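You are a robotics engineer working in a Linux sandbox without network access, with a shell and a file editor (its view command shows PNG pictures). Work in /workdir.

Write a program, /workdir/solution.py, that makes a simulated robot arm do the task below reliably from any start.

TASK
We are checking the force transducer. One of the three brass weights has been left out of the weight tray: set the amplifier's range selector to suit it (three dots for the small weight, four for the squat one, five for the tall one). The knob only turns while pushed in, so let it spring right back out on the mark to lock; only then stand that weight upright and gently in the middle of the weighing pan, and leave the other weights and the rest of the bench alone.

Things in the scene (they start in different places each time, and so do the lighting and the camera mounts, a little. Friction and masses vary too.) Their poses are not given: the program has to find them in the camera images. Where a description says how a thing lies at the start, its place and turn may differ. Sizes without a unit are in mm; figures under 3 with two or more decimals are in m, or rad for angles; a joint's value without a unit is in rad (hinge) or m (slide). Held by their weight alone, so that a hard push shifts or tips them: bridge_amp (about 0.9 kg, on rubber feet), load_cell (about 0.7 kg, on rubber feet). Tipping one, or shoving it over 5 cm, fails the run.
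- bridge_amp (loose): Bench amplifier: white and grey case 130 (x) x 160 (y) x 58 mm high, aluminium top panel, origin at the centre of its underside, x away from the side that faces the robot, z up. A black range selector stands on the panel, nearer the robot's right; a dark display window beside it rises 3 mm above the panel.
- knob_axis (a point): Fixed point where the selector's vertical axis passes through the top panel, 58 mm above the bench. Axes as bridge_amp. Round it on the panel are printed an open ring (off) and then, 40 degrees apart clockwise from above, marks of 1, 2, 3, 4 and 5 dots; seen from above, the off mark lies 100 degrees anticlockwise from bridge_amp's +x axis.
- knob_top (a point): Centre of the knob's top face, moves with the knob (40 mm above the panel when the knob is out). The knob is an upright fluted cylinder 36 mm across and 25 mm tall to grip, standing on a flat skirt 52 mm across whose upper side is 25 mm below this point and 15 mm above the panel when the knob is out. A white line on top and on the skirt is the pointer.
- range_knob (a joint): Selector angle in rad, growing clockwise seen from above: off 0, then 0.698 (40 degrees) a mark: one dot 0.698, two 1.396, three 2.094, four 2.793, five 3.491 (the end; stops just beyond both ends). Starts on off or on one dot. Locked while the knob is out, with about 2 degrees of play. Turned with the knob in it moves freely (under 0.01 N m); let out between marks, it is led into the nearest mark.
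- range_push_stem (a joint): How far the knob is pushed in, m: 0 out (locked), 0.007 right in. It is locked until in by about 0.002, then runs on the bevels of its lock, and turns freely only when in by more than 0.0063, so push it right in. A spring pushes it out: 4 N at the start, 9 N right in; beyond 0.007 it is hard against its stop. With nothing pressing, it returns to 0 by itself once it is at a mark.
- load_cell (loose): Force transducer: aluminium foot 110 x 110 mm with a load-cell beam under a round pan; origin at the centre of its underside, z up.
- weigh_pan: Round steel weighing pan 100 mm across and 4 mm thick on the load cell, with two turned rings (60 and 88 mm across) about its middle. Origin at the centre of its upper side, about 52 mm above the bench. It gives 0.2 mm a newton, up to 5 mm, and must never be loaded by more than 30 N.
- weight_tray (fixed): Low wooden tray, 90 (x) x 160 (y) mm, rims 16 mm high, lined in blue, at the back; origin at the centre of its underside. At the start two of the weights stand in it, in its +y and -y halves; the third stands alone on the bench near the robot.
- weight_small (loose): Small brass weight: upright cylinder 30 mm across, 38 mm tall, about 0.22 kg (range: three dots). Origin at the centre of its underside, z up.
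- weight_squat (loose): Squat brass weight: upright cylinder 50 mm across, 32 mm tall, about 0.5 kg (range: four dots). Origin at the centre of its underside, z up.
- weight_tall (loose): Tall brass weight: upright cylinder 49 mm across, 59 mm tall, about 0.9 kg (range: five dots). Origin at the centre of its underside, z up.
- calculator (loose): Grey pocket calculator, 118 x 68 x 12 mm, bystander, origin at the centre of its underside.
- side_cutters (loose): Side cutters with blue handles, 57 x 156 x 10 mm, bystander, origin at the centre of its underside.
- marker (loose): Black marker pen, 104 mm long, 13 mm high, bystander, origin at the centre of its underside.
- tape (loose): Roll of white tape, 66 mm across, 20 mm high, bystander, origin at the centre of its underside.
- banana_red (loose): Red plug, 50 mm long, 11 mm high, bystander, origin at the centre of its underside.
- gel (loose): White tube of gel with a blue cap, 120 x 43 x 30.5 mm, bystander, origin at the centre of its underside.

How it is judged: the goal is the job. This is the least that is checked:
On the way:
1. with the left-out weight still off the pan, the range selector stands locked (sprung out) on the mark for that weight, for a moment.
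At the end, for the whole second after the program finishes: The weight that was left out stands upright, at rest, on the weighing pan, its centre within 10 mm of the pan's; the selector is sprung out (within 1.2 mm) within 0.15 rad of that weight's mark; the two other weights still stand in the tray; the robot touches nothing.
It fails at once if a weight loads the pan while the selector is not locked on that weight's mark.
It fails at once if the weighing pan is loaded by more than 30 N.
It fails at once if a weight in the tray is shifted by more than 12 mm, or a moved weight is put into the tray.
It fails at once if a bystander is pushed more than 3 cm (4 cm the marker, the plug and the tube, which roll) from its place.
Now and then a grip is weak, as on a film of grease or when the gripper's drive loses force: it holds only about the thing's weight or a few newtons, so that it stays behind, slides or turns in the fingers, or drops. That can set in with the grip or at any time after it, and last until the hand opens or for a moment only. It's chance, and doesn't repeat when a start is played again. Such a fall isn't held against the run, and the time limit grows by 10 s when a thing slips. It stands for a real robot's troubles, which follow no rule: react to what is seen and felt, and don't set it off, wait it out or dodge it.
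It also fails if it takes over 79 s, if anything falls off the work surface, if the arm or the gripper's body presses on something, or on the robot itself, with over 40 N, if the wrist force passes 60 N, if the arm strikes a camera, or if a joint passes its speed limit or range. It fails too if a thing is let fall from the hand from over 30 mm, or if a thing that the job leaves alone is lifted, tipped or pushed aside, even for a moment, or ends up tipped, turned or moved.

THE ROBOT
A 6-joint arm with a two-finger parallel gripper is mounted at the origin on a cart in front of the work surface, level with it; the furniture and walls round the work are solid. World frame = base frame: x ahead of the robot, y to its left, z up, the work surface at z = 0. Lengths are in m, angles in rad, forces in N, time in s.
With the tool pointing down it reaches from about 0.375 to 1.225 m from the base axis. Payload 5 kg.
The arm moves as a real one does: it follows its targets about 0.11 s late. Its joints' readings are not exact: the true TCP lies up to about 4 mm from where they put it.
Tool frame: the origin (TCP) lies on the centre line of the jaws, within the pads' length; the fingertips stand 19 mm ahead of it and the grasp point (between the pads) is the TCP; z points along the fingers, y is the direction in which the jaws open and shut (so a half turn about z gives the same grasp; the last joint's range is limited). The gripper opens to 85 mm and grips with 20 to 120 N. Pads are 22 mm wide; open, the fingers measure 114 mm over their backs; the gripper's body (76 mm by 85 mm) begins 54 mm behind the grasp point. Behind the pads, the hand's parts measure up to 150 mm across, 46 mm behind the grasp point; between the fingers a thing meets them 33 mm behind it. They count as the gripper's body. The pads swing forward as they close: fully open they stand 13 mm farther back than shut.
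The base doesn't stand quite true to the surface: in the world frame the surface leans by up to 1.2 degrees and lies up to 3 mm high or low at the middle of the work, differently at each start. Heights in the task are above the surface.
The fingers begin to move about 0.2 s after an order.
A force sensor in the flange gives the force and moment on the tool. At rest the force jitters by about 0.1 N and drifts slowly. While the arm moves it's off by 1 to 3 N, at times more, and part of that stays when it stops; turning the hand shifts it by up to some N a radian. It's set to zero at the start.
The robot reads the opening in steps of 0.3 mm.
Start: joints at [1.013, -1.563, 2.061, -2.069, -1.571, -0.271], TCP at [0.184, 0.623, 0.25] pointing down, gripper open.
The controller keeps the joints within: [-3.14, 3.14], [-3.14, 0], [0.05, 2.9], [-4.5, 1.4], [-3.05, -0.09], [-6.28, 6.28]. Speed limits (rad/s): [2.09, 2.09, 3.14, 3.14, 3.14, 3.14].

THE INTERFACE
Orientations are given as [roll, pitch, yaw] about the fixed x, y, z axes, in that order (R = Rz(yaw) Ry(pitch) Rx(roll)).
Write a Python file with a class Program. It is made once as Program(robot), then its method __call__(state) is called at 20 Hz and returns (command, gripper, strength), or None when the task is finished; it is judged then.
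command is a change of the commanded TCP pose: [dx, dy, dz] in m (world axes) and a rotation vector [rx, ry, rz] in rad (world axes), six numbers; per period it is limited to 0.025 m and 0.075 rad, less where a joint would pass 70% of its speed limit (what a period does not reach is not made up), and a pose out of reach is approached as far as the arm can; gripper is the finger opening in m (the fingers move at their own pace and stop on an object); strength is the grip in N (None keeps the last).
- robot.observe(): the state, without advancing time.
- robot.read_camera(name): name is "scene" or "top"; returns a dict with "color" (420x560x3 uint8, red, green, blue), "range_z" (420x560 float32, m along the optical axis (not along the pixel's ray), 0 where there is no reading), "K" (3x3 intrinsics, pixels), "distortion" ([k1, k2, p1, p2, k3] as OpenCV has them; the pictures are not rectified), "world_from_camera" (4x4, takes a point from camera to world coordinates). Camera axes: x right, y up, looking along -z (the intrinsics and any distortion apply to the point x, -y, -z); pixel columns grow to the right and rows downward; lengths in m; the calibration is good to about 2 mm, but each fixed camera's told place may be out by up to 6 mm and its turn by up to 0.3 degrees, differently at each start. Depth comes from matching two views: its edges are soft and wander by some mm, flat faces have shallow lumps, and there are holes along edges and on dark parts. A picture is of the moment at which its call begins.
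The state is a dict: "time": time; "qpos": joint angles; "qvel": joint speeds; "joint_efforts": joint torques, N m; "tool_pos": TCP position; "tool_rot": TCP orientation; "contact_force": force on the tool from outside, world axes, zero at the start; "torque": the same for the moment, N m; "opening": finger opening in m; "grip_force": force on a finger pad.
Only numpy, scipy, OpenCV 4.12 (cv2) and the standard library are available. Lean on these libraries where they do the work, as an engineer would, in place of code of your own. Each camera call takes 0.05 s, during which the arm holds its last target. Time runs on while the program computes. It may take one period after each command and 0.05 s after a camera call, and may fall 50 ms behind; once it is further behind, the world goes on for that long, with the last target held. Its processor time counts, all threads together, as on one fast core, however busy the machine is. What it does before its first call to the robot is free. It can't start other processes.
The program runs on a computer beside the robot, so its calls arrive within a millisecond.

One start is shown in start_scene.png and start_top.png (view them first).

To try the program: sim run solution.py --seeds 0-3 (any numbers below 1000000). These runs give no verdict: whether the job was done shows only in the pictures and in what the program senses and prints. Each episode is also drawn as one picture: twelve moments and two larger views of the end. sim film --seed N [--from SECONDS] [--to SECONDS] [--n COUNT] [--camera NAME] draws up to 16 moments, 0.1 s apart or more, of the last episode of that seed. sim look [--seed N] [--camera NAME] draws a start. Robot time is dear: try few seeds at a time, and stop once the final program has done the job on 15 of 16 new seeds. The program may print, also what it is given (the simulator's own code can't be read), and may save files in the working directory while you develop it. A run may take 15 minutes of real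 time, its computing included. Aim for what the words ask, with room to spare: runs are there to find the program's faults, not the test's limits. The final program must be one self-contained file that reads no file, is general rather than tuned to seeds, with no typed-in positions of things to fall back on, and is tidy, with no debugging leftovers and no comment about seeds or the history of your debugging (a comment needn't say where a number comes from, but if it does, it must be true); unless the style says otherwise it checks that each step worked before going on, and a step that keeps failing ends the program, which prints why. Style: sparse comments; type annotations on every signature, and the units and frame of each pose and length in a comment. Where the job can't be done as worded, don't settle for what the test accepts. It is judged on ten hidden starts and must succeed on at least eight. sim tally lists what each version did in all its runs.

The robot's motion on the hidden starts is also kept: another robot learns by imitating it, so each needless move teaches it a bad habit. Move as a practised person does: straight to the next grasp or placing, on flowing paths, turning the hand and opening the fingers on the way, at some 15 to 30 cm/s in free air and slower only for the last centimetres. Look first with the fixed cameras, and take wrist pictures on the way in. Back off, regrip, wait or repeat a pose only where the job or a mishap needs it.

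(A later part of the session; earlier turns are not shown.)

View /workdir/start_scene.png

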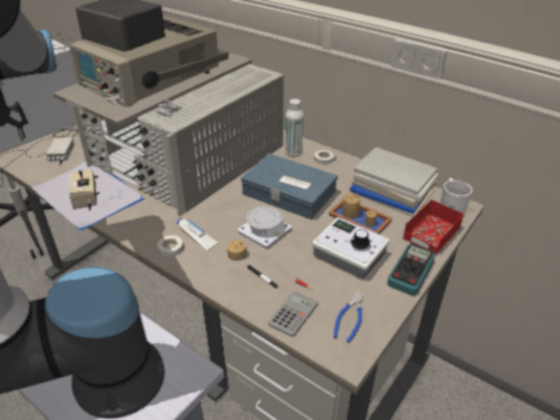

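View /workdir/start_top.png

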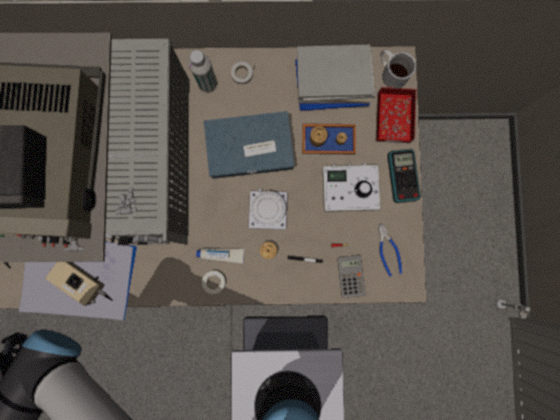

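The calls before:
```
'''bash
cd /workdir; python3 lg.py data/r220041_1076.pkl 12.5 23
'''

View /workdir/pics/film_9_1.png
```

```text
12.54 rise      p  550.1 -224.3   88.7 c-p  -0.2   0.3  -0.3 yaw -2.79 F  -2.6  12.7   0.1 M  0.09 -0.01 -0.21 o 56.0/74 g 0
12.59 toweight  p  549.9 -224.1   88.5 c-p  -0.0   0.1   1.3 yaw -2.79 F  -2.0  13.4   0.1 M  0.09 -0.01 -0.21 o 63.4/74 g 0
12.64 toweight  p  549.8 -224.1   88.4 c-p   0.1   0.0   3.5 yaw -2.79 F  -2.4  12.6  -0.1 M  0.08 -0.02 -0.22 o 70.4/74 g 0
12.69 toweight  p  549.8 -224.0   88.9 c-p   0.2  -0.1   7.3 yaw -2.79 F  -2.5  12.9   0.3 M  0.08 -0.02 -0.21 o 74.0/74 g 0
12.74 toweight  p  549.8 -224.0   90.2 c-p   0.3  -0.1  12.1 yaw -2.79 F  -2.8  11.9  -0.1 M  0.08 -0.02 -0.22 o 74.0/74 g 0
12.79 toweight  p  549.7 -224.0   92.8 c-p   0.4  -0.1  17.2 yaw -2.78 F  -2.7  12.3  -1.0 M  0.08 -0.03 -0.21 o 74.0/74 g 0
12.84 toweight  p  549.8 -224.0   97.0 c-p   0.5  -0.2  19.7 yaw -2.76 F  -1.8  13.2  -1.1 M  0.08 -0.02 -0.22 o 74.0/74 g 0
12.89 toweight  p  549.9 -224.0  102.7 c-p   0.3   0.3  19.0 yaw -2.74 F  -1.6  12.6  -0.9 M  0.08 -0.02 -0.22 o 74.0/74 g 0
12.94 toweight  p  550.1 -224.1  109.2 c-p  -0.7   2.3  17.2 yaw -2.72 F  -1.4  13.5   0.7 M  0.07 -0.03 -0.22 o 74.0/74 g 0
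12.99 toweight  p  550.2 -224.0  115.4 c-p  -2.3   6.2  15.8 yaw -2.69 F  -1.6  11.1   0.5 M  0.01 -0.06 -0.21 o 74.0/74 g 0
13.04 toweight  p  549.9 -223.1  120.9 c-p  -4.5  11.5  14.9 yaw -2.66 F  -3.3  12.2   0.9 M -0.05 -0.08 -0.22 o 74.0/74 g 0
13.09 toweight  p  549.1 -220.8  125.9 c-p  -6.9  17.6  14.0 yaw -2.62 F  -2.8  13.6  -0.6 M -0.07 -0.09 -0.22 o 74.0/74 g 0
13.14 toweight  p  547.5 -216.7  130.7 c-p  -9.4  23.7  13.0 yaw -2.58 F  -2.9  13.4   1.2 M -0.10 -0.09 -0.22 o 74.0/74 g 0
13.19 toweight  p  545.2 -210.6  135.3 c-p -11.8  29.7  11.6 yaw -2.54 F  -3.7  12.1   0.5 M -0.10 -0.08 -0.21 o 74.0/74 g 0
13.24 toweight  p  542.0 -202.5  139.4 c-p -14.0  35.1  10.0 yaw -2.49 F  -1.9  11.9   0.3 M -0.10 -0.09 -0.22 o 74.0/74 g 0
13.29 toweight  p  538.2 -192.5  143.2 c-p -15.6  39.0   8.1 yaw -2.45 F  -3.2  12.8   0.2 M -0.08 -0.08 -0.22 o 74.0/74 g 0
13.34 toweight  p  533.6 -180.8  146.4 c-p -16.6  41.1   6.0 yaw -2.40 F  -2.8  11.1  -0.7 M -0.02 -0.05 -0.22 o 74.0/74 g 0
13.39 toweight  p  528.6 -167.9  149.0 c-p -17.1  42.1   4.0 yaw -2.35 F  -5.8  13.6  -1.0 M  0.03 -0.03 -0.23 o 74.0/74 g 0
13.44 toweight  p  523.3 -154.4  150.9 c-p -17.3  42.6   2.2 yaw -2.29 F  -7.6  10.3  -0.5 M  0.06 -0.01 -0.23 o 74.0/74 g 0
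13.49 toweight  p  517.8 -140.6  152.1 c-p -17.4  42.7   0.6 yaw -2.24 F  -8.0  11.1   0.3 M  0.06 -0.01 -0.22 o 74.0/74 g 0
13.54 toweight  p  512.3 -126.8  152.8 c-p -17.4  42.7  -1.0 yaw -2.19 F  -7.2  12.1   0.7 M  0.07 -0.00 -0.23 o 74.0/74 g 0
13.59 toweight  p  506.8 -112.9  152.9 c-p -17.4  42.7  -2.5 yaw -2.13 F  -7.5  10.4  -0.5 M  0.07 -0.00 -0.21 o 74.0/74 g 0
13.64 toweight  p  501.3  -99.0  152.6 c-p -17.4  42.6  -4.1 yaw -2.08 F  -6.2  12.0  -0.9 M  0.07  0.00 -0.22 o 74.0/74 g 0
13.69 toweight  p  495.8  -85.1  151.7 c-p -17.4  42.4  -5.7 yaw -2.03 F  -6.3  10.5  -1.0 M  0.08  0.00 -0.22 o 74.0/74 g 0
13.74 toweight  p  490.2  -71.2  150.3 c-p -17.3  42.2  -7.4 yaw -1.98 F  -6.0  10.5   1.5 M  0.07  0.01 -0.22 o 74.0/74 g 0
13.79 toweight  p  484.7  -57.4  148.4 c-p -17.2  41.8  -9.3 yaw -1.93 F  -7.0  10.5   0.5 M  0.08  0.01 -0.22 o 74.0/74 g 0
13.84 toweight  p  479.3  -43.7  145.9 c-p -17.1  41.3 -11.5 yaw -1.88 F  -7.3  11.0  -1.4 M  0.08  0.02 -0.22 o 74.0/74 g 0
13.89 toweight  p  473.9  -30.2  142.8 c-p -16.8  40.6 -14.2 yaw -1.83 F  -8.0   8.9   0.1 M  0.08  0.02 -0.22 o 74.0/74 g 0
13.94 toweight  p  468.5  -16.8  138.9 c-p -16.2  38.8 -17.0 yaw -1.79 F  -9.1  11.6   0.6 M  0.09  0.03 -0.21 o 74.0/74 g 0
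13.99 toweight  p  463.3   -3.7  134.2 c-p -14.8  35.3 -19.6 yaw -1.75 F  -7.9  10.9   1.0 M  0.12  0.04 -0.20 o 74.0/74 g 0
14.04 toweight  p  458.2    8.8  128.5 c-p -12.8  30.1 -21.4 yaw -1.71 F  -8.8  10.1   2.1 M  0.18  0.06 -0.21 o 74.0/74 g 0
14.09 toweight  p  453.6   19.9  121.9 c-p -10.3  24.2 -22.5 yaw -1.68 F  -9.1  11.6   1.2 M  0.22  0.08 -0.21 o 74.0/74 g 0
14.14 toweight  p  449.7   29.3  114.9 c-p  -7.9  18.2 -23.3 yaw -1.65 F  -9.7  11.7   1.1 M  0.24  0.10 -0.20 o 74.0/74 g 0
14.19 toweight  p  446.6   36.7  107.5 c-p  -5.6  12.6 -24.1 yaw -1.62 F  -8.1  10.1   3.3 M  0.23  0.09 -0.20 o 74.0/74 g 0
14.24 toweight  p  444.3   42.2   99.8 c-p  -3.5   7.4 -25.4 yaw -1.60 F -10.4  10.8   2.4 M  0.22  0.08 -0.20 o 74.0/74 g 0
14.29 toweight  p  442.7   45.8   91.9 c-p  -2.0   3.8 -26.9 yaw -1.59 F -10.2  11.8   1.8 M  0.19  0.08 -0.21 o 74.0/74 g 0
14.34 toweight  p  441.8   47.9   83.6 c-p  -1.2   1.7 -26.4 yaw -1.58 F -10.8  10.7   1.9 M  0.16  0.07 -0.20 o 74.0/74 g 0
14.39 toweight  p  441.3   48.9   74.8 c-p  -0.8   0.8 -23.8 yaw -1.57 F -10.0  10.2   1.2 M  0.10  0.04 -0.21 o 74.0/74 g 0
14.44 toweight  p  441.0   49.3   66.3 c-p  -0.5   0.3 -19.5 yaw -1.57 F -10.5  10.9  -1.4 M  0.08  0.03 -0.20 o 74.0/74 g 0
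14.49 toweight  p  440.7   49.5   58.8 c-p  -0.3   0.1 -14.1 yaw -1.57 F -10.0  11.1  -0.9 M  0.06  0.04 -0.20 o 74.0/74 g 0
14.54 toweight  p  440.4   49.6   52.7 c-p  -0.0   0.0  -9.6 yaw -1.57 F  -9.8  10.8  -0.6 M  0.06  0.03 -0.21 o 74.0/74 g 0
14.59 close     p  440.3   49.7   48.5 c-p   0.1   0.0  -5.3 yaw -1.57 F  -9.9  10.4  -0.9 M  0.06  0.03 -0.21 o 74.0/ 0 g 0
14.64 close     p  440.2   49.7   45.6 c-p   0.2  -0.0  -2.5 yaw -1.57 F -10.0  10.5   0.2 M  0.05  0.03 -0.21 o 74.0/ 0 g 0
15.09 close     p  440.6   49.6   43.4 c-p  -0.3   0.1  -0.2 yaw -1.57 F -11.7  10.2   9.3 M  0.20  0.93 -0.23 o 47.9/ 0 g 60
15.14 close     p  440.6   49.6   43.4 c-p  -0.3   0.1  -0.2 yaw -1.57 F -11.6  10.4   9.0 M  0.20  0.94 -0.23 o 47.9/ 0 g 60
15.19 close     p  440.6   49.6   43.4 c-p  -0.3   0.1  -0.2 yaw -1.57 F -11.9  10.2   8.9 M  0.20  0.93 -0.23 o 47.9/ 0 g 60
15.24 close     p  440.6   49.6   43.4 c-p  -0.3   0.1  -0.2 yaw -1.57 F -11.5  10.6   9.1 M  0.20  0.93 -0.22 o 47.9/ 0 g 60
15.29 close     p  440.6   49.6   43.4 c-p  -0.3   0.1  -0.2 yaw -1.57 F -11.5  10.1   9.1 M  0.20  0.93 -0.22 o 47.9/ 0 g 60
15.34 close     p  440.6   49.6   43.4 c-p  -0.3   0.1  -0.2 yaw -1.57 F -11.5  10.4   8.7 M  0.19  0.94 -0.23 o 47.9/ 0 g 60
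15.39 close     p  440.6   49.6   43.4 c-p  -0.3   0.1  -0.2 yaw -1.57 F -11.9  10.2   9.0 M  0.20  0.93 -0.22 o 47.9/ 0 g 60
15.44 close     p  440.7   49.6   43.4 c-p  -0.3   0.1  -0.2 yaw -1.57 F -11.5  10.2   9.4 M  0.20  0.94 -0.22 o 47.9/ 0 g 60
15.49 close     p  440.6   49.6   43.4 c-p  -0.3   0.1  -0.2 yaw -1.57 F -11.6  10.3   9.0 M  0.19  0.93 -0.23 o 47.9/ 0 g 60
15.54 close     p  440.6   49.6   43.4 c-p  -0.3   0.1  -0.2 yaw -1.57 F -11.6  10.2   9.0 M  0.19  0.93 -0.23 o 47.9/ 0 g 60
15.59 close     p  440.6   49.6   43.4 c-p  -0.3   0.1  -0.2 yaw -1.57 F -11.7  10.2   8.9 M  0.18  0.94 -0.22 o 47.9/ 0 g 60
15.64 close     p  440.6   49.6   43.4 c-p  -0.3   0.1  -0.2 yaw -1.57 F -11.9  10.3   9.1 M  0.19  0.94 -0.23 o 47.9/ 0 g 60
15.69 close     p  440.6   49.6   43.4 c-p  -0.3   0.1  -0.2 yaw -1.57 F -11.4  10.2   9.0 M  0.18  0.93 -0.23 o 47.9/ 0 g 60
15.74 close     p  440.6   49.6   43.4 c-p  -0.3   0.1  -0.2 yaw -1.57 F -11.8  10.4   9.1 M  0.17  0.94 -0.22 o 47.9/ 0 g 60
15.79 close     p  440.6   49.6   43.4 c-p  -0.3   0.1  -0.2 yaw -1.57 F -11.5  10.2   9.2 M  0.18  0.95 -0.23 o 47.9/ 0 g 60
15.84 lift      p  440.6   49.6   43.4 c-p  -0.2   0.1   1.7 yaw -1.57 F -11.7  10.1   9.0 M  0.18  0.95 -0.22 o 47.9/ 0 g 60
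15.89 lift      p  440.6   49.6   43.5 c-p  -0.2   0.1   3.5 yaw -1.57 F  -9.6  10.0   1.9 M  0.11  0.15 -0.21 o 47.9/ 0 g 61
15.94 lift      p  440.2   49.7   43.8 c-p   0.3  -0.1   7.1 yaw -1.57 F  -9.8   9.8  -9.7 M  0.14  0.11 -0.22 o 47.6/ 0 g 63
15.99 lift      p  439.7   49.9   45.0 c-p   0.8  -0.2  11.9 yaw -1.57 F -10.3   9.4 -10.6 M  0.11  0.09 -0.21 o 47.6/ 0 g 63
16.04 lift      p  439.6   49.9   47.3 c-p   1.0  -0.3  17.2 yaw -1.57 F -10.4   9.7 -11.8 M  0.11  0.05 -0.21 o 47.6/ 0 g 63
16.09 lift      p  439.6   49.9   51.3 c-p   1.2  -0.3  22.6 yaw -1.57 F -11.0   9.1 -12.1 M  0.11  0.04 -0.20 o 47.6/ 0 g 63
16.14 lift      p  439.7   49.9   57.0 c-p   1.2  -0.3  26.6 yaw -1.57 F -11.1   9.8 -12.0 M  0.10  0.04 -0.21 o 47.6/ 0 g 63
16.19 lift      p  439.8   49.9   64.4 c-p   1.2  -0.3  27.4 yaw -1.57 F -10.6   9.9 -11.4 M  0.12  0.05 -0.21 o 47.6/ 0 g 63
16.24 lift      p  440.1   49.8   73.0 c-p   1.0  -0.3  25.3 yaw -1.57 F -10.2  11.9 -10.1 M  0.11  0.03 -0.21 o 47.6/ 0 g 63
16.29 lift      p  440.4   49.8   81.7 c-p   0.8  -0.2  21.4 yaw -1.57 F  -9.6  10.7  -8.3 M  0.11  0.01 -0.21 o 47.6/ 0 g 63
16.34 lift      p  440.6   49.7   89.6 c-p   1.4   0.1  17.1 yaw -1.57 F -10.4   9.9  -7.9 M  0.10  0.02 -0.21 o 47.6/ 0 g 63
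16.39 lift      p  440.8   49.7   96.1 c-p   4.0   0.8  14.2 yaw -1.57 F  -9.9  10.6  -8.2 M  0.09  0.08 -0.20 o 47.6/ 0 g 63
16.44 lift      p  441.2   49.8  101.2 c-p   8.7   2.0  12.6 yaw -1.57 F -11.1  10.1  -8.6 M  0.05  0.22 -0.21 o 47.6/ 0 g 63
16.49 lift      p  442.5   50.2  105.4 c-p  14.5   3.5  11.7 yaw -1.57 F -12.5   9.6  -9.3 M  0.04  0.36 -0.21 o 47.6/ 0 g 63
16.54 lift      p  445.4   51.1  109.1 c-p  20.6   5.1  10.7 yaw -1.57 F -13.1   9.1  -9.5 M  0.02  0.44 -0.22 o 47.6/ 0 g 63
16.59 lift      p  450.3   52.4  112.6 c-p  26.5   6.7   9.7 yaw -1.57 F -12.9  10.0  -9.3 M  0.01  0.44 -0.22 o 47.6/ 0 g 63
16.64 lift      p  457.1   54.2  115.9 c-p  31.5   8.1   8.2 yaw -1.57 F -11.6   8.9  -8.6 M  0.01  0.42 -0.22 o 47.6/ 0 g 63
16.69 lift      p  465.9   56.5  118.7 c-p  34.6   9.0   6.5 yaw -1.57 F -10.9   9.1  -8.5 M  0.03  0.35 -0.21 o 47.6/ 0 g 63
16.74 lift      p  476.2   59.2  121.2 c-p  36.2   9.6   4.6 yaw -1.57 F -11.2  11.3  -8.2 M  0.06  0.22 -0.21 o 47.6/ 0 g 63
16.79 lift      p  487.4   62.1  123.1 c-p  36.9   9.9   2.8 yaw -1.57 F -11.3  10.1  -8.7 M  0.08  0.12 -0.21 o 47.6/ 0 g 63
16.84 lift      p  499.1   65.2  124.4 c-p  36.5   9.8   0.9 yaw -1.57 F  -9.4  10.1 -10.1 M  0.09  0.09 -0.21 o 47.6/ 0 g 63
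16.89 lift      p  510.8   68.3  125.1 c-p  34.4   9.3  -0.9 yaw -1.57 F  -9.2   9.9  -8.4 M  0.11  0.01 -0.22 o 47.6/ 0 g 63
16.94 lift      p  522.4   71.5  125.1 c-p  30.6   8.3  -2.7 yaw -1.57 F  -8.9  10.0  -6.8 M  0.14 -0.11 -0.21 o 47.6/ 0 g 63
16.99 lift      p  533.3   74.4  124.6 c-p  25.8   7.0  -4.3 yaw -1.57 F  -9.9  10.3  -7.5 M  0.17 -0.22 -0.20 o 47.6/ 0 g 63
17.04 lift      p  542.8   77.0  123.5 c-p  20.4   5.5  -5.7 yaw -1.57 F  -9.0  10.1  -8.8 M  0.18 -0.28 -0.21 o 47.6/ 0 g 63
17.09 lift      p  550.6   79.1  121.9 c-p  14.3   3.9  -6.8 yaw -1.57 F  -8.7  10.4  -9.1 M  0.20 -0.31 -0.21 o 47.6/ 0 g 63
17.14 lift      p  556.7   80.8  119.8 c-p   8.5   2.3  -7.8 yaw -1.57 F  -8.6  10.8  -9.1 M  0.20 -0.36 -0.21 o 47.6/ 0 g 63
17.19 lift      p  560.8   82.0  117.4 c-p   4.4   1.1  -7.9 yaw -1.57 F  -8.5  11.5 -10.0 M  0.19 -0.33 -0.21 o 47.6/ 0 g 63
17.24 lift      p  563.0   82.6  114.6 c-p   2.1   0.5  -6.0 yaw -1.57 F  -8.8   9.9  -9.8 M  0.16 -0.20 -0.20 o 47.6/ 0 g 63
17.29 lift      p  563.9   83.0  111.9 c-p   1.2   0.1  -3.3 yaw -1.57 F  -9.3   9.5  -9.8 M  0.12 -0.08 -0.20 o 47.6/ 0 g 63
17.34 lift      p  564.1   83.1  109.8 c-p   1.0  -0.0  -1.2 yaw -1.57 F -10.1   9.4 -11.4 M  0.12  0.01 -0.21 o 47.6/ 0 g 63
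17.39 lift      p  564.2   83.2  108.6 c-p   0.9  -0.1   0.0 yaw -1.57 F  -9.8   9.5 -10.1 M  0.10  0.04 -0.20 o 47.6/ 0 g 63
17.44 lift      p  564.2   83.2  108.1 c-p   0.9  -0.1   0.5 yaw -1.57 F -10.0   9.9  -9.0 M  0.10  0.04 -0.20 o 47.6/ 0 g 63
17.49 lower     p  564.3   83.2  108.0 c-p   0.8  -0.1  -0.1 yaw -1.57 F  -9.6   9.9  -8.9 M  0.10  0.04 -0.21 o 47.6/ 0 g 63
17.74 lower     p  564.4   83.2  107.9 c-p   0.7  -0.1  -0.8 yaw -1.57 F  -9.9  10.4  -8.7 M  0.10  0.05 -0.21 o 47.6/ 0 g 63
17.79 lower     p  564.4   83.2  107.7 c-p   0.6  -0.1  -1.3 yaw -1.57 F  -9.8  10.1  -8.6 M  0.10  0.04 -0.21 o 47.6/ 0 g 63
17.84 lower     p  564.4   83.2  107.2 c-p   0.6  -0.1  -1.5 yaw -1.57 F -10.0  10.5  -8.5 M  0.09  0.04 -0.21 o 47.6/ 0 g 63
17.89 lower     p  564.4   83.2  106.5 c-p   0.6  -0.1  -1.6 yaw -1.57 F  -9.9  10.3  -8.2 M  0.10  0.05 -0.21 o 47.6/ 0 g 63
17.94 lower     p  564.4   83.2  105.8 c-p   0.7  -0.1  -1.7 yaw -1.57 F  -9.7  10.2  -8.5 M  0.10  0.04 -0.21 o 47.6/ 0 g 63
17.99 lower     p  564.4   83.2  105.0 c-p   0.7  -0.1  -1.7 yaw -1.57 F -10.2  10.1  -8.9 M  0.09  0.04 -0.21 o 47.6/ 0 g 63
18.04 lower     p  564.4   83.2  104.3 c-p   0.7  -0.1  -1.7 yaw -1.57 F -10.2  10.3  -8.9 M  0.09  0.04 -0.21 o 47.6/ 0 g 63
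18.09 lower     p  564.3   83.2  103.5 c-p   0.7  -0.1  -1.7 yaw -1.57 F  -9.5   9.5  -8.5 M  0.09  0.04 -0.21 o 47.6/ 0 g 63
18.14 lower     p  564.3   83.2  102.8 c-p   0.7  -0.1  -1.7 yaw -1.57 F  -9.9   9.7  -8.9 M  0.09  0.04 -0.21 o 47.6/ 0 g 63
18.19 lower     p  564.3   83.2  102.0 c-p   0.7  -0.1  -1.7 yaw -1.57 F  -9.7   9.8  -8.2 M  0.09  0.04 -0.20 o 47.6/ 0 g 63
18.24 lower     p  564.3   83.2  101.3 c-p   0.7  -0.1  -1.7 yaw -1.57 F  -9.8  10.1  -8.2 M  0.09  0.05 -0.21 o 47.6/ 0 g 63
18.29 lower     p  564.3   83.2  100.5 c-p   0.7  -0.1  -1.7 yaw -1.57 F  -9.8   9.8  -8.9 M  0.10  0.04 -0.20 o 47.6/ 0 g 63
18.34 lower     p  564.3   83.2   99.8 c-p   0.7  -0.1  -1.7 yaw -1.57 F  -9.6  10.2  -8.5 M  0.08  0.04 -0.21 o 47.6/ 0 g 63
18.39 lower     p  564.3   83.2   99.0 c-p   0.7  -0.1  -1.7 yaw -1.57 F  -9.4   9.8  -9.0 M  0.09  0.04 -0.21 o 47.6/ 0 g 63
18.44 lower     p  564.3   83.2   98.3 c-p   0.7  -0.1  -1.7 yaw -1.57 F -10.2  10.3  -8.1 M  0.10  0.04 -0.22 o 47.6/ 0 g 63
18.49 lower     p  564.3   83.2   97.5 c-p   0.7  -0.1  -1.7 yaw -1.57 F -10.6  10.2  -8.4 M  0.09  0.05 -0.22 o 47.6/ 0 g 63
18.54 lower     p  564.3   83.2   96.8 c-p   0.7  -0.1  -1.7 yaw -1.57 F -10.3  10.0  -8.3 M  0.10  0.04 -0.21 o 47.6/ 0 g 63
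18.59 lower     p  564.3   83.2   96.0 c-p   0.7  -0.1  -1.7 yaw -1.57 F -10.2  10.3  -9.0 M  0.10  0.04 -0.21 o 47.6/ 0 g 63
18.64 lower     p  564.2   83.2   95.3 c-p   0.7  -0.1  -1.7 yaw -1.57 F  -9.7   9.7  -8.4 M  0.09  0.04 -0.20 o 47.6/ 0 g 63
18.69 lower     p  564.2   83.3   94.5 c-p   0.7  -0.1  -1.7 yaw -1.57 F  -9.4   9.7  -8.8 M  0.09  0.05 -0.21 o 47.6/ 0 g 63
18.74 lower     p  564.2   83.2   93.8 c-p   0.7  -0.1  -1.7 yaw -1.57 F -10.5  10.0  -7.4 M  0.11  0.16 -0.20 o 47.6/ 0 g 63
18.79 hold      p  564.3   83.2   93.1 c-p   0.6  -0.1  -1.0 yaw -1.57 F -11.1  10.1  -4.4 M  0.11  0.41 -0.21 o 47.6/ 0 g 63
18.84 hold      p  564.4   83.2   92.5 c-p   0.5  -0.1  -0.4 yaw -1.57 F -11.5  10.5  -1.8 M  0.12  0.61 -0.22 o 47.6/ 0 g 64
18.89 hold      p  564.5   83.2   92.2 c-p   0.4  -0.1  -0.0 yaw -1.57 F -11.7  10.0  -0.0 M  0.12  0.75 -0.22 o 47.6/ 0 g 64
18.94 hold      p  564.5   83.2   92.0 c-p   0.3  -0.1   0.1 yaw -1.57 F -11.7   9.8   0.7 M  0.12  0.79 -0.22 o 47.6/ 0 g 64
18.99 hold      p  564.6   83.2   92.0 c-p   0.3  -0.1   0.2 yaw -1.57 F -11.5  10.2   0.8 M  0.12  0.81 -0.22 o 47.6/ 0 g 64
19.04 hold      p  564.6   83.2   92.0 c-p   0.3  -0.0   0.2 yaw -1.57 F -11.7   9.7   0.8 M  0.11  0.82 -0.22 o 47.6/ 0 g 64
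19.09 open      p  564.6   83.2   92.0 c-p   0.3  -0.0   0.2 yaw -1.57 F -11.8   9.8   1.0 M  0.11  0.81 -0.21 o 47.6/74 g 64
19.14 open      p  564.6   83.2   92.0 c-p   0.3  -0.0   0.2 yaw -1.57 F -11.5   9.8   1.2 M  0.11  0.82 -0.22 o 47.6/74 g 64
19.19 open      p  564.6   83.2   92.0 c-p   0.2  -0.1   0.2 yaw -1.57 F -11.6  10.0   0.9 M  0.10  0.82 -0.22 o 47.6/74 g 64
19.24 open      p  564.6   83.2   92.0 c-p   0.3  -0.0   0.2 yaw -1.57 F -11.7  10.3   1.0 M  0.11  0.81 -0.21 o 47.6/74 g 64
19.29 open      p  564.6   83.2   92.0 c-p   0.3  -0.0   0.2 yaw -1.57 F -11.7  10.0   0.7 M  0.10  0.81 -0.22 o 47.6/74 g 64
19.34 open      p  564.7   83.2   92.0 c-p   0.2  -0.0   0.1 yaw -1.57 F -10.0   9.8   0.3 M  0.06  0.02 -0.21 o 53.6/74 g 0
19.39 open      p  564.9   83.1   92.1 c-p   0.0  -0.0   0.0 yaw -1.57 F  -9.6   9.6   0.2 M  0.06  0.02 -0.20 o 60.9/74 g 0
19.44 open      p  564.9   83.1   92.1 c-p   0.0  -0.0   0.0 yaw -1.57 F  -9.7  10.0   0.0 M  0.06  0.02 -0.20 o 68.0/74 g 0
19.49 open      p  564.9   83.1   92.1 c-p   0.0   0.0  -0.0 yaw -1.57 F  -9.4   9.7   0.6 M  0.06  0.02 -0.20 o 73.4/74 g 0
19.54 open      p  564.9   83.1   92.1 c-p  -0.0   0.0  -0.0 yaw -1.57 F  -9.9   9.3   0.5 M  0.05  0.02 -0.20 o 74.0/74 g 0
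19.59 open      p  564.9   83.1   92.1 c-p   0.0  -0.0   0.0 yaw -1.57 F  -9.7   9.4   0.3 M  0.06  0.02 -0.20 o 74.0/74 g 0
19.64 open      p  564.9   83.1   92.1 c-p  -0.0   0.0  -0.0 yaw -1.57 F  -9.7   9.2   0.6 M  0.06  0.02 -0.20 o 74.0/74 g 0
19.69 open      p  564.9   83.1   92.1 c-p   0.0  -0.0   0.0 yaw -1.57 F  -9.7   9.4   0.7 M  0.06  0.03 -0.20 o 74.0/74 g 0
19.74 open      p  564.9   83.1   92.1 c-p   0.0   0.0  -0.0 yaw -1.57 F  -9.9   9.4   0.6 M  0.05  0.03 -0.21 o 74.0/74 g 0
19.79 away      p  564.9   83.1   92.1 c-p   0.0  -0.0   1.5 yaw -1.57 F  -9.8   9.8  -0.0 M  0.06  0.02 -0.21 o 74.0/74 g 0
19.84 away      p  564.9   83.1   92.2 c-p   0.1  -0.0   3.3 yaw -1.57 F  -9.7   9.4   0.1 M  0.05  0.02 -0.20 o 74.0/74 g 0
19.89 away      p  564.8   83.1   92.7 c-p   0.2  -0.0   6.8 yaw -1.57 F  -9.8  10.2  -0.5 M  0.06  0.03 -0.20 o 74.0/74 g 0
19.94 away      p  564.8   83.1   93.9 c-p   0.3  -0.0  11.3 yaw -1.57 F  -9.8   9.8  -0.9 M  0.06  0.02 -0.21 o 74.0/74 g 0
19.99 away      p  564.8   83.1   96.3 c-p   0.4  -0.0  16.2 yaw -1.57 F -10.3   9.6  -1.3 M  0.07  0.03 -0.21 o 74.0/74 g 0
20.04 away      p  564.8   83.1  100.2 c-p   0.5  -0.1  21.3 yaw -1.57 F -11.0  10.4  -1.2 M  0.07  0.02 -0.20 o 74.0/74 g 0
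20.09 away      p  564.8   83.1  105.7 c-p   0.6  -0.1  26.4 yaw -1.57 F -10.3  10.6  -2.2 M  0.07  0.02 -0.20 o 74.0/74 g 0
20.14 away      p  565.0   83.1  112.9 c-p   0.6  -0.1  29.8 yaw -1.57 F -10.4  10.3  -0.7 M  0.07  0.02 -0.21 o 74.0/74 g 0
20.19 away      p  565.1   83.1  121.7 c-p   0.5  -0.1  30.0 yaw -1.57 F -10.6  11.0  -0.2 M  0.07  0.02 -0.21 o 74.0/74 g 0
20.24 away      p  565.4   83.0  131.4 c-p   0.4  -0.1  27.6 yaw -1.57 F  -9.7  11.0  -0.2 M  0.07  0.02 -0.21 o 74.0/74 g 0
20.29 away      p  565.7   83.0  141.2 c-p   0.1  -0.0  23.6 yaw -1.57 F  -9.7  10.8  -0.3 M  0.07  0.01 -0.20 o 74.0/74 g 0
20.34 away      p  565.9   83.0  150.0 c-p  -0.0   0.0  18.8 yaw -1.57 F  -9.6  10.0   0.5 M  0.07  0.01 -0.21 o 74.0/74 g 0
20.39 away      p  566.1   83.0  157.3 c-p  -0.2   0.0  13.3 yaw -1.57 F  -9.5   9.3   1.1 M  0.07  0.02 -0.21 o 74.0/74 g 0
20.44 away      p  566.2   82.9  163.2 c-p  -0.2   0.0   9.0 yaw -1.57 F  -8.8  10.9  -0.3 M  0.07  0.01 -0.20 o 74.0/74 g 0
20.49 away      p  566.2   82.9  167.2 c-p  -0.3   0.0   4.9 yaw -1.57 F  -9.6  10.1   0.1 M  0.07  0.02 -0.21 o 74.0/74 g 0
20.54 away      p  566.2   82.9  169.9 c-p  -0.2   0.0   2.3 yaw -1.57 F  -9.5  10.3   1.1 M  0.06  0.02 -0.20 o 74.0/74 g 0
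20.59 away      p  566.2   82.9  171.3 c-p  -0.2   0.0   0.8 yaw -1.57 F  -9.8   9.3   0.4 M  0.07  0.02 -0.20 o 74.0/74 g 0
20.64 away      p  566.1   82.9  171.9 c-p  -0.2   0.0   0.2 yaw -1.57 F  -9.9  10.0  -0.2 M  0.06  0.02 -0.20 o 74.0/74 g 0
20.69 away      p  566.0   83.0  172.1 c-p  -0.1   0.0   0.1 yaw -1.57 F  -9.9   9.4  -0.1 M  0.06  0.03 -0.20 o 74.0/74 g 0
```

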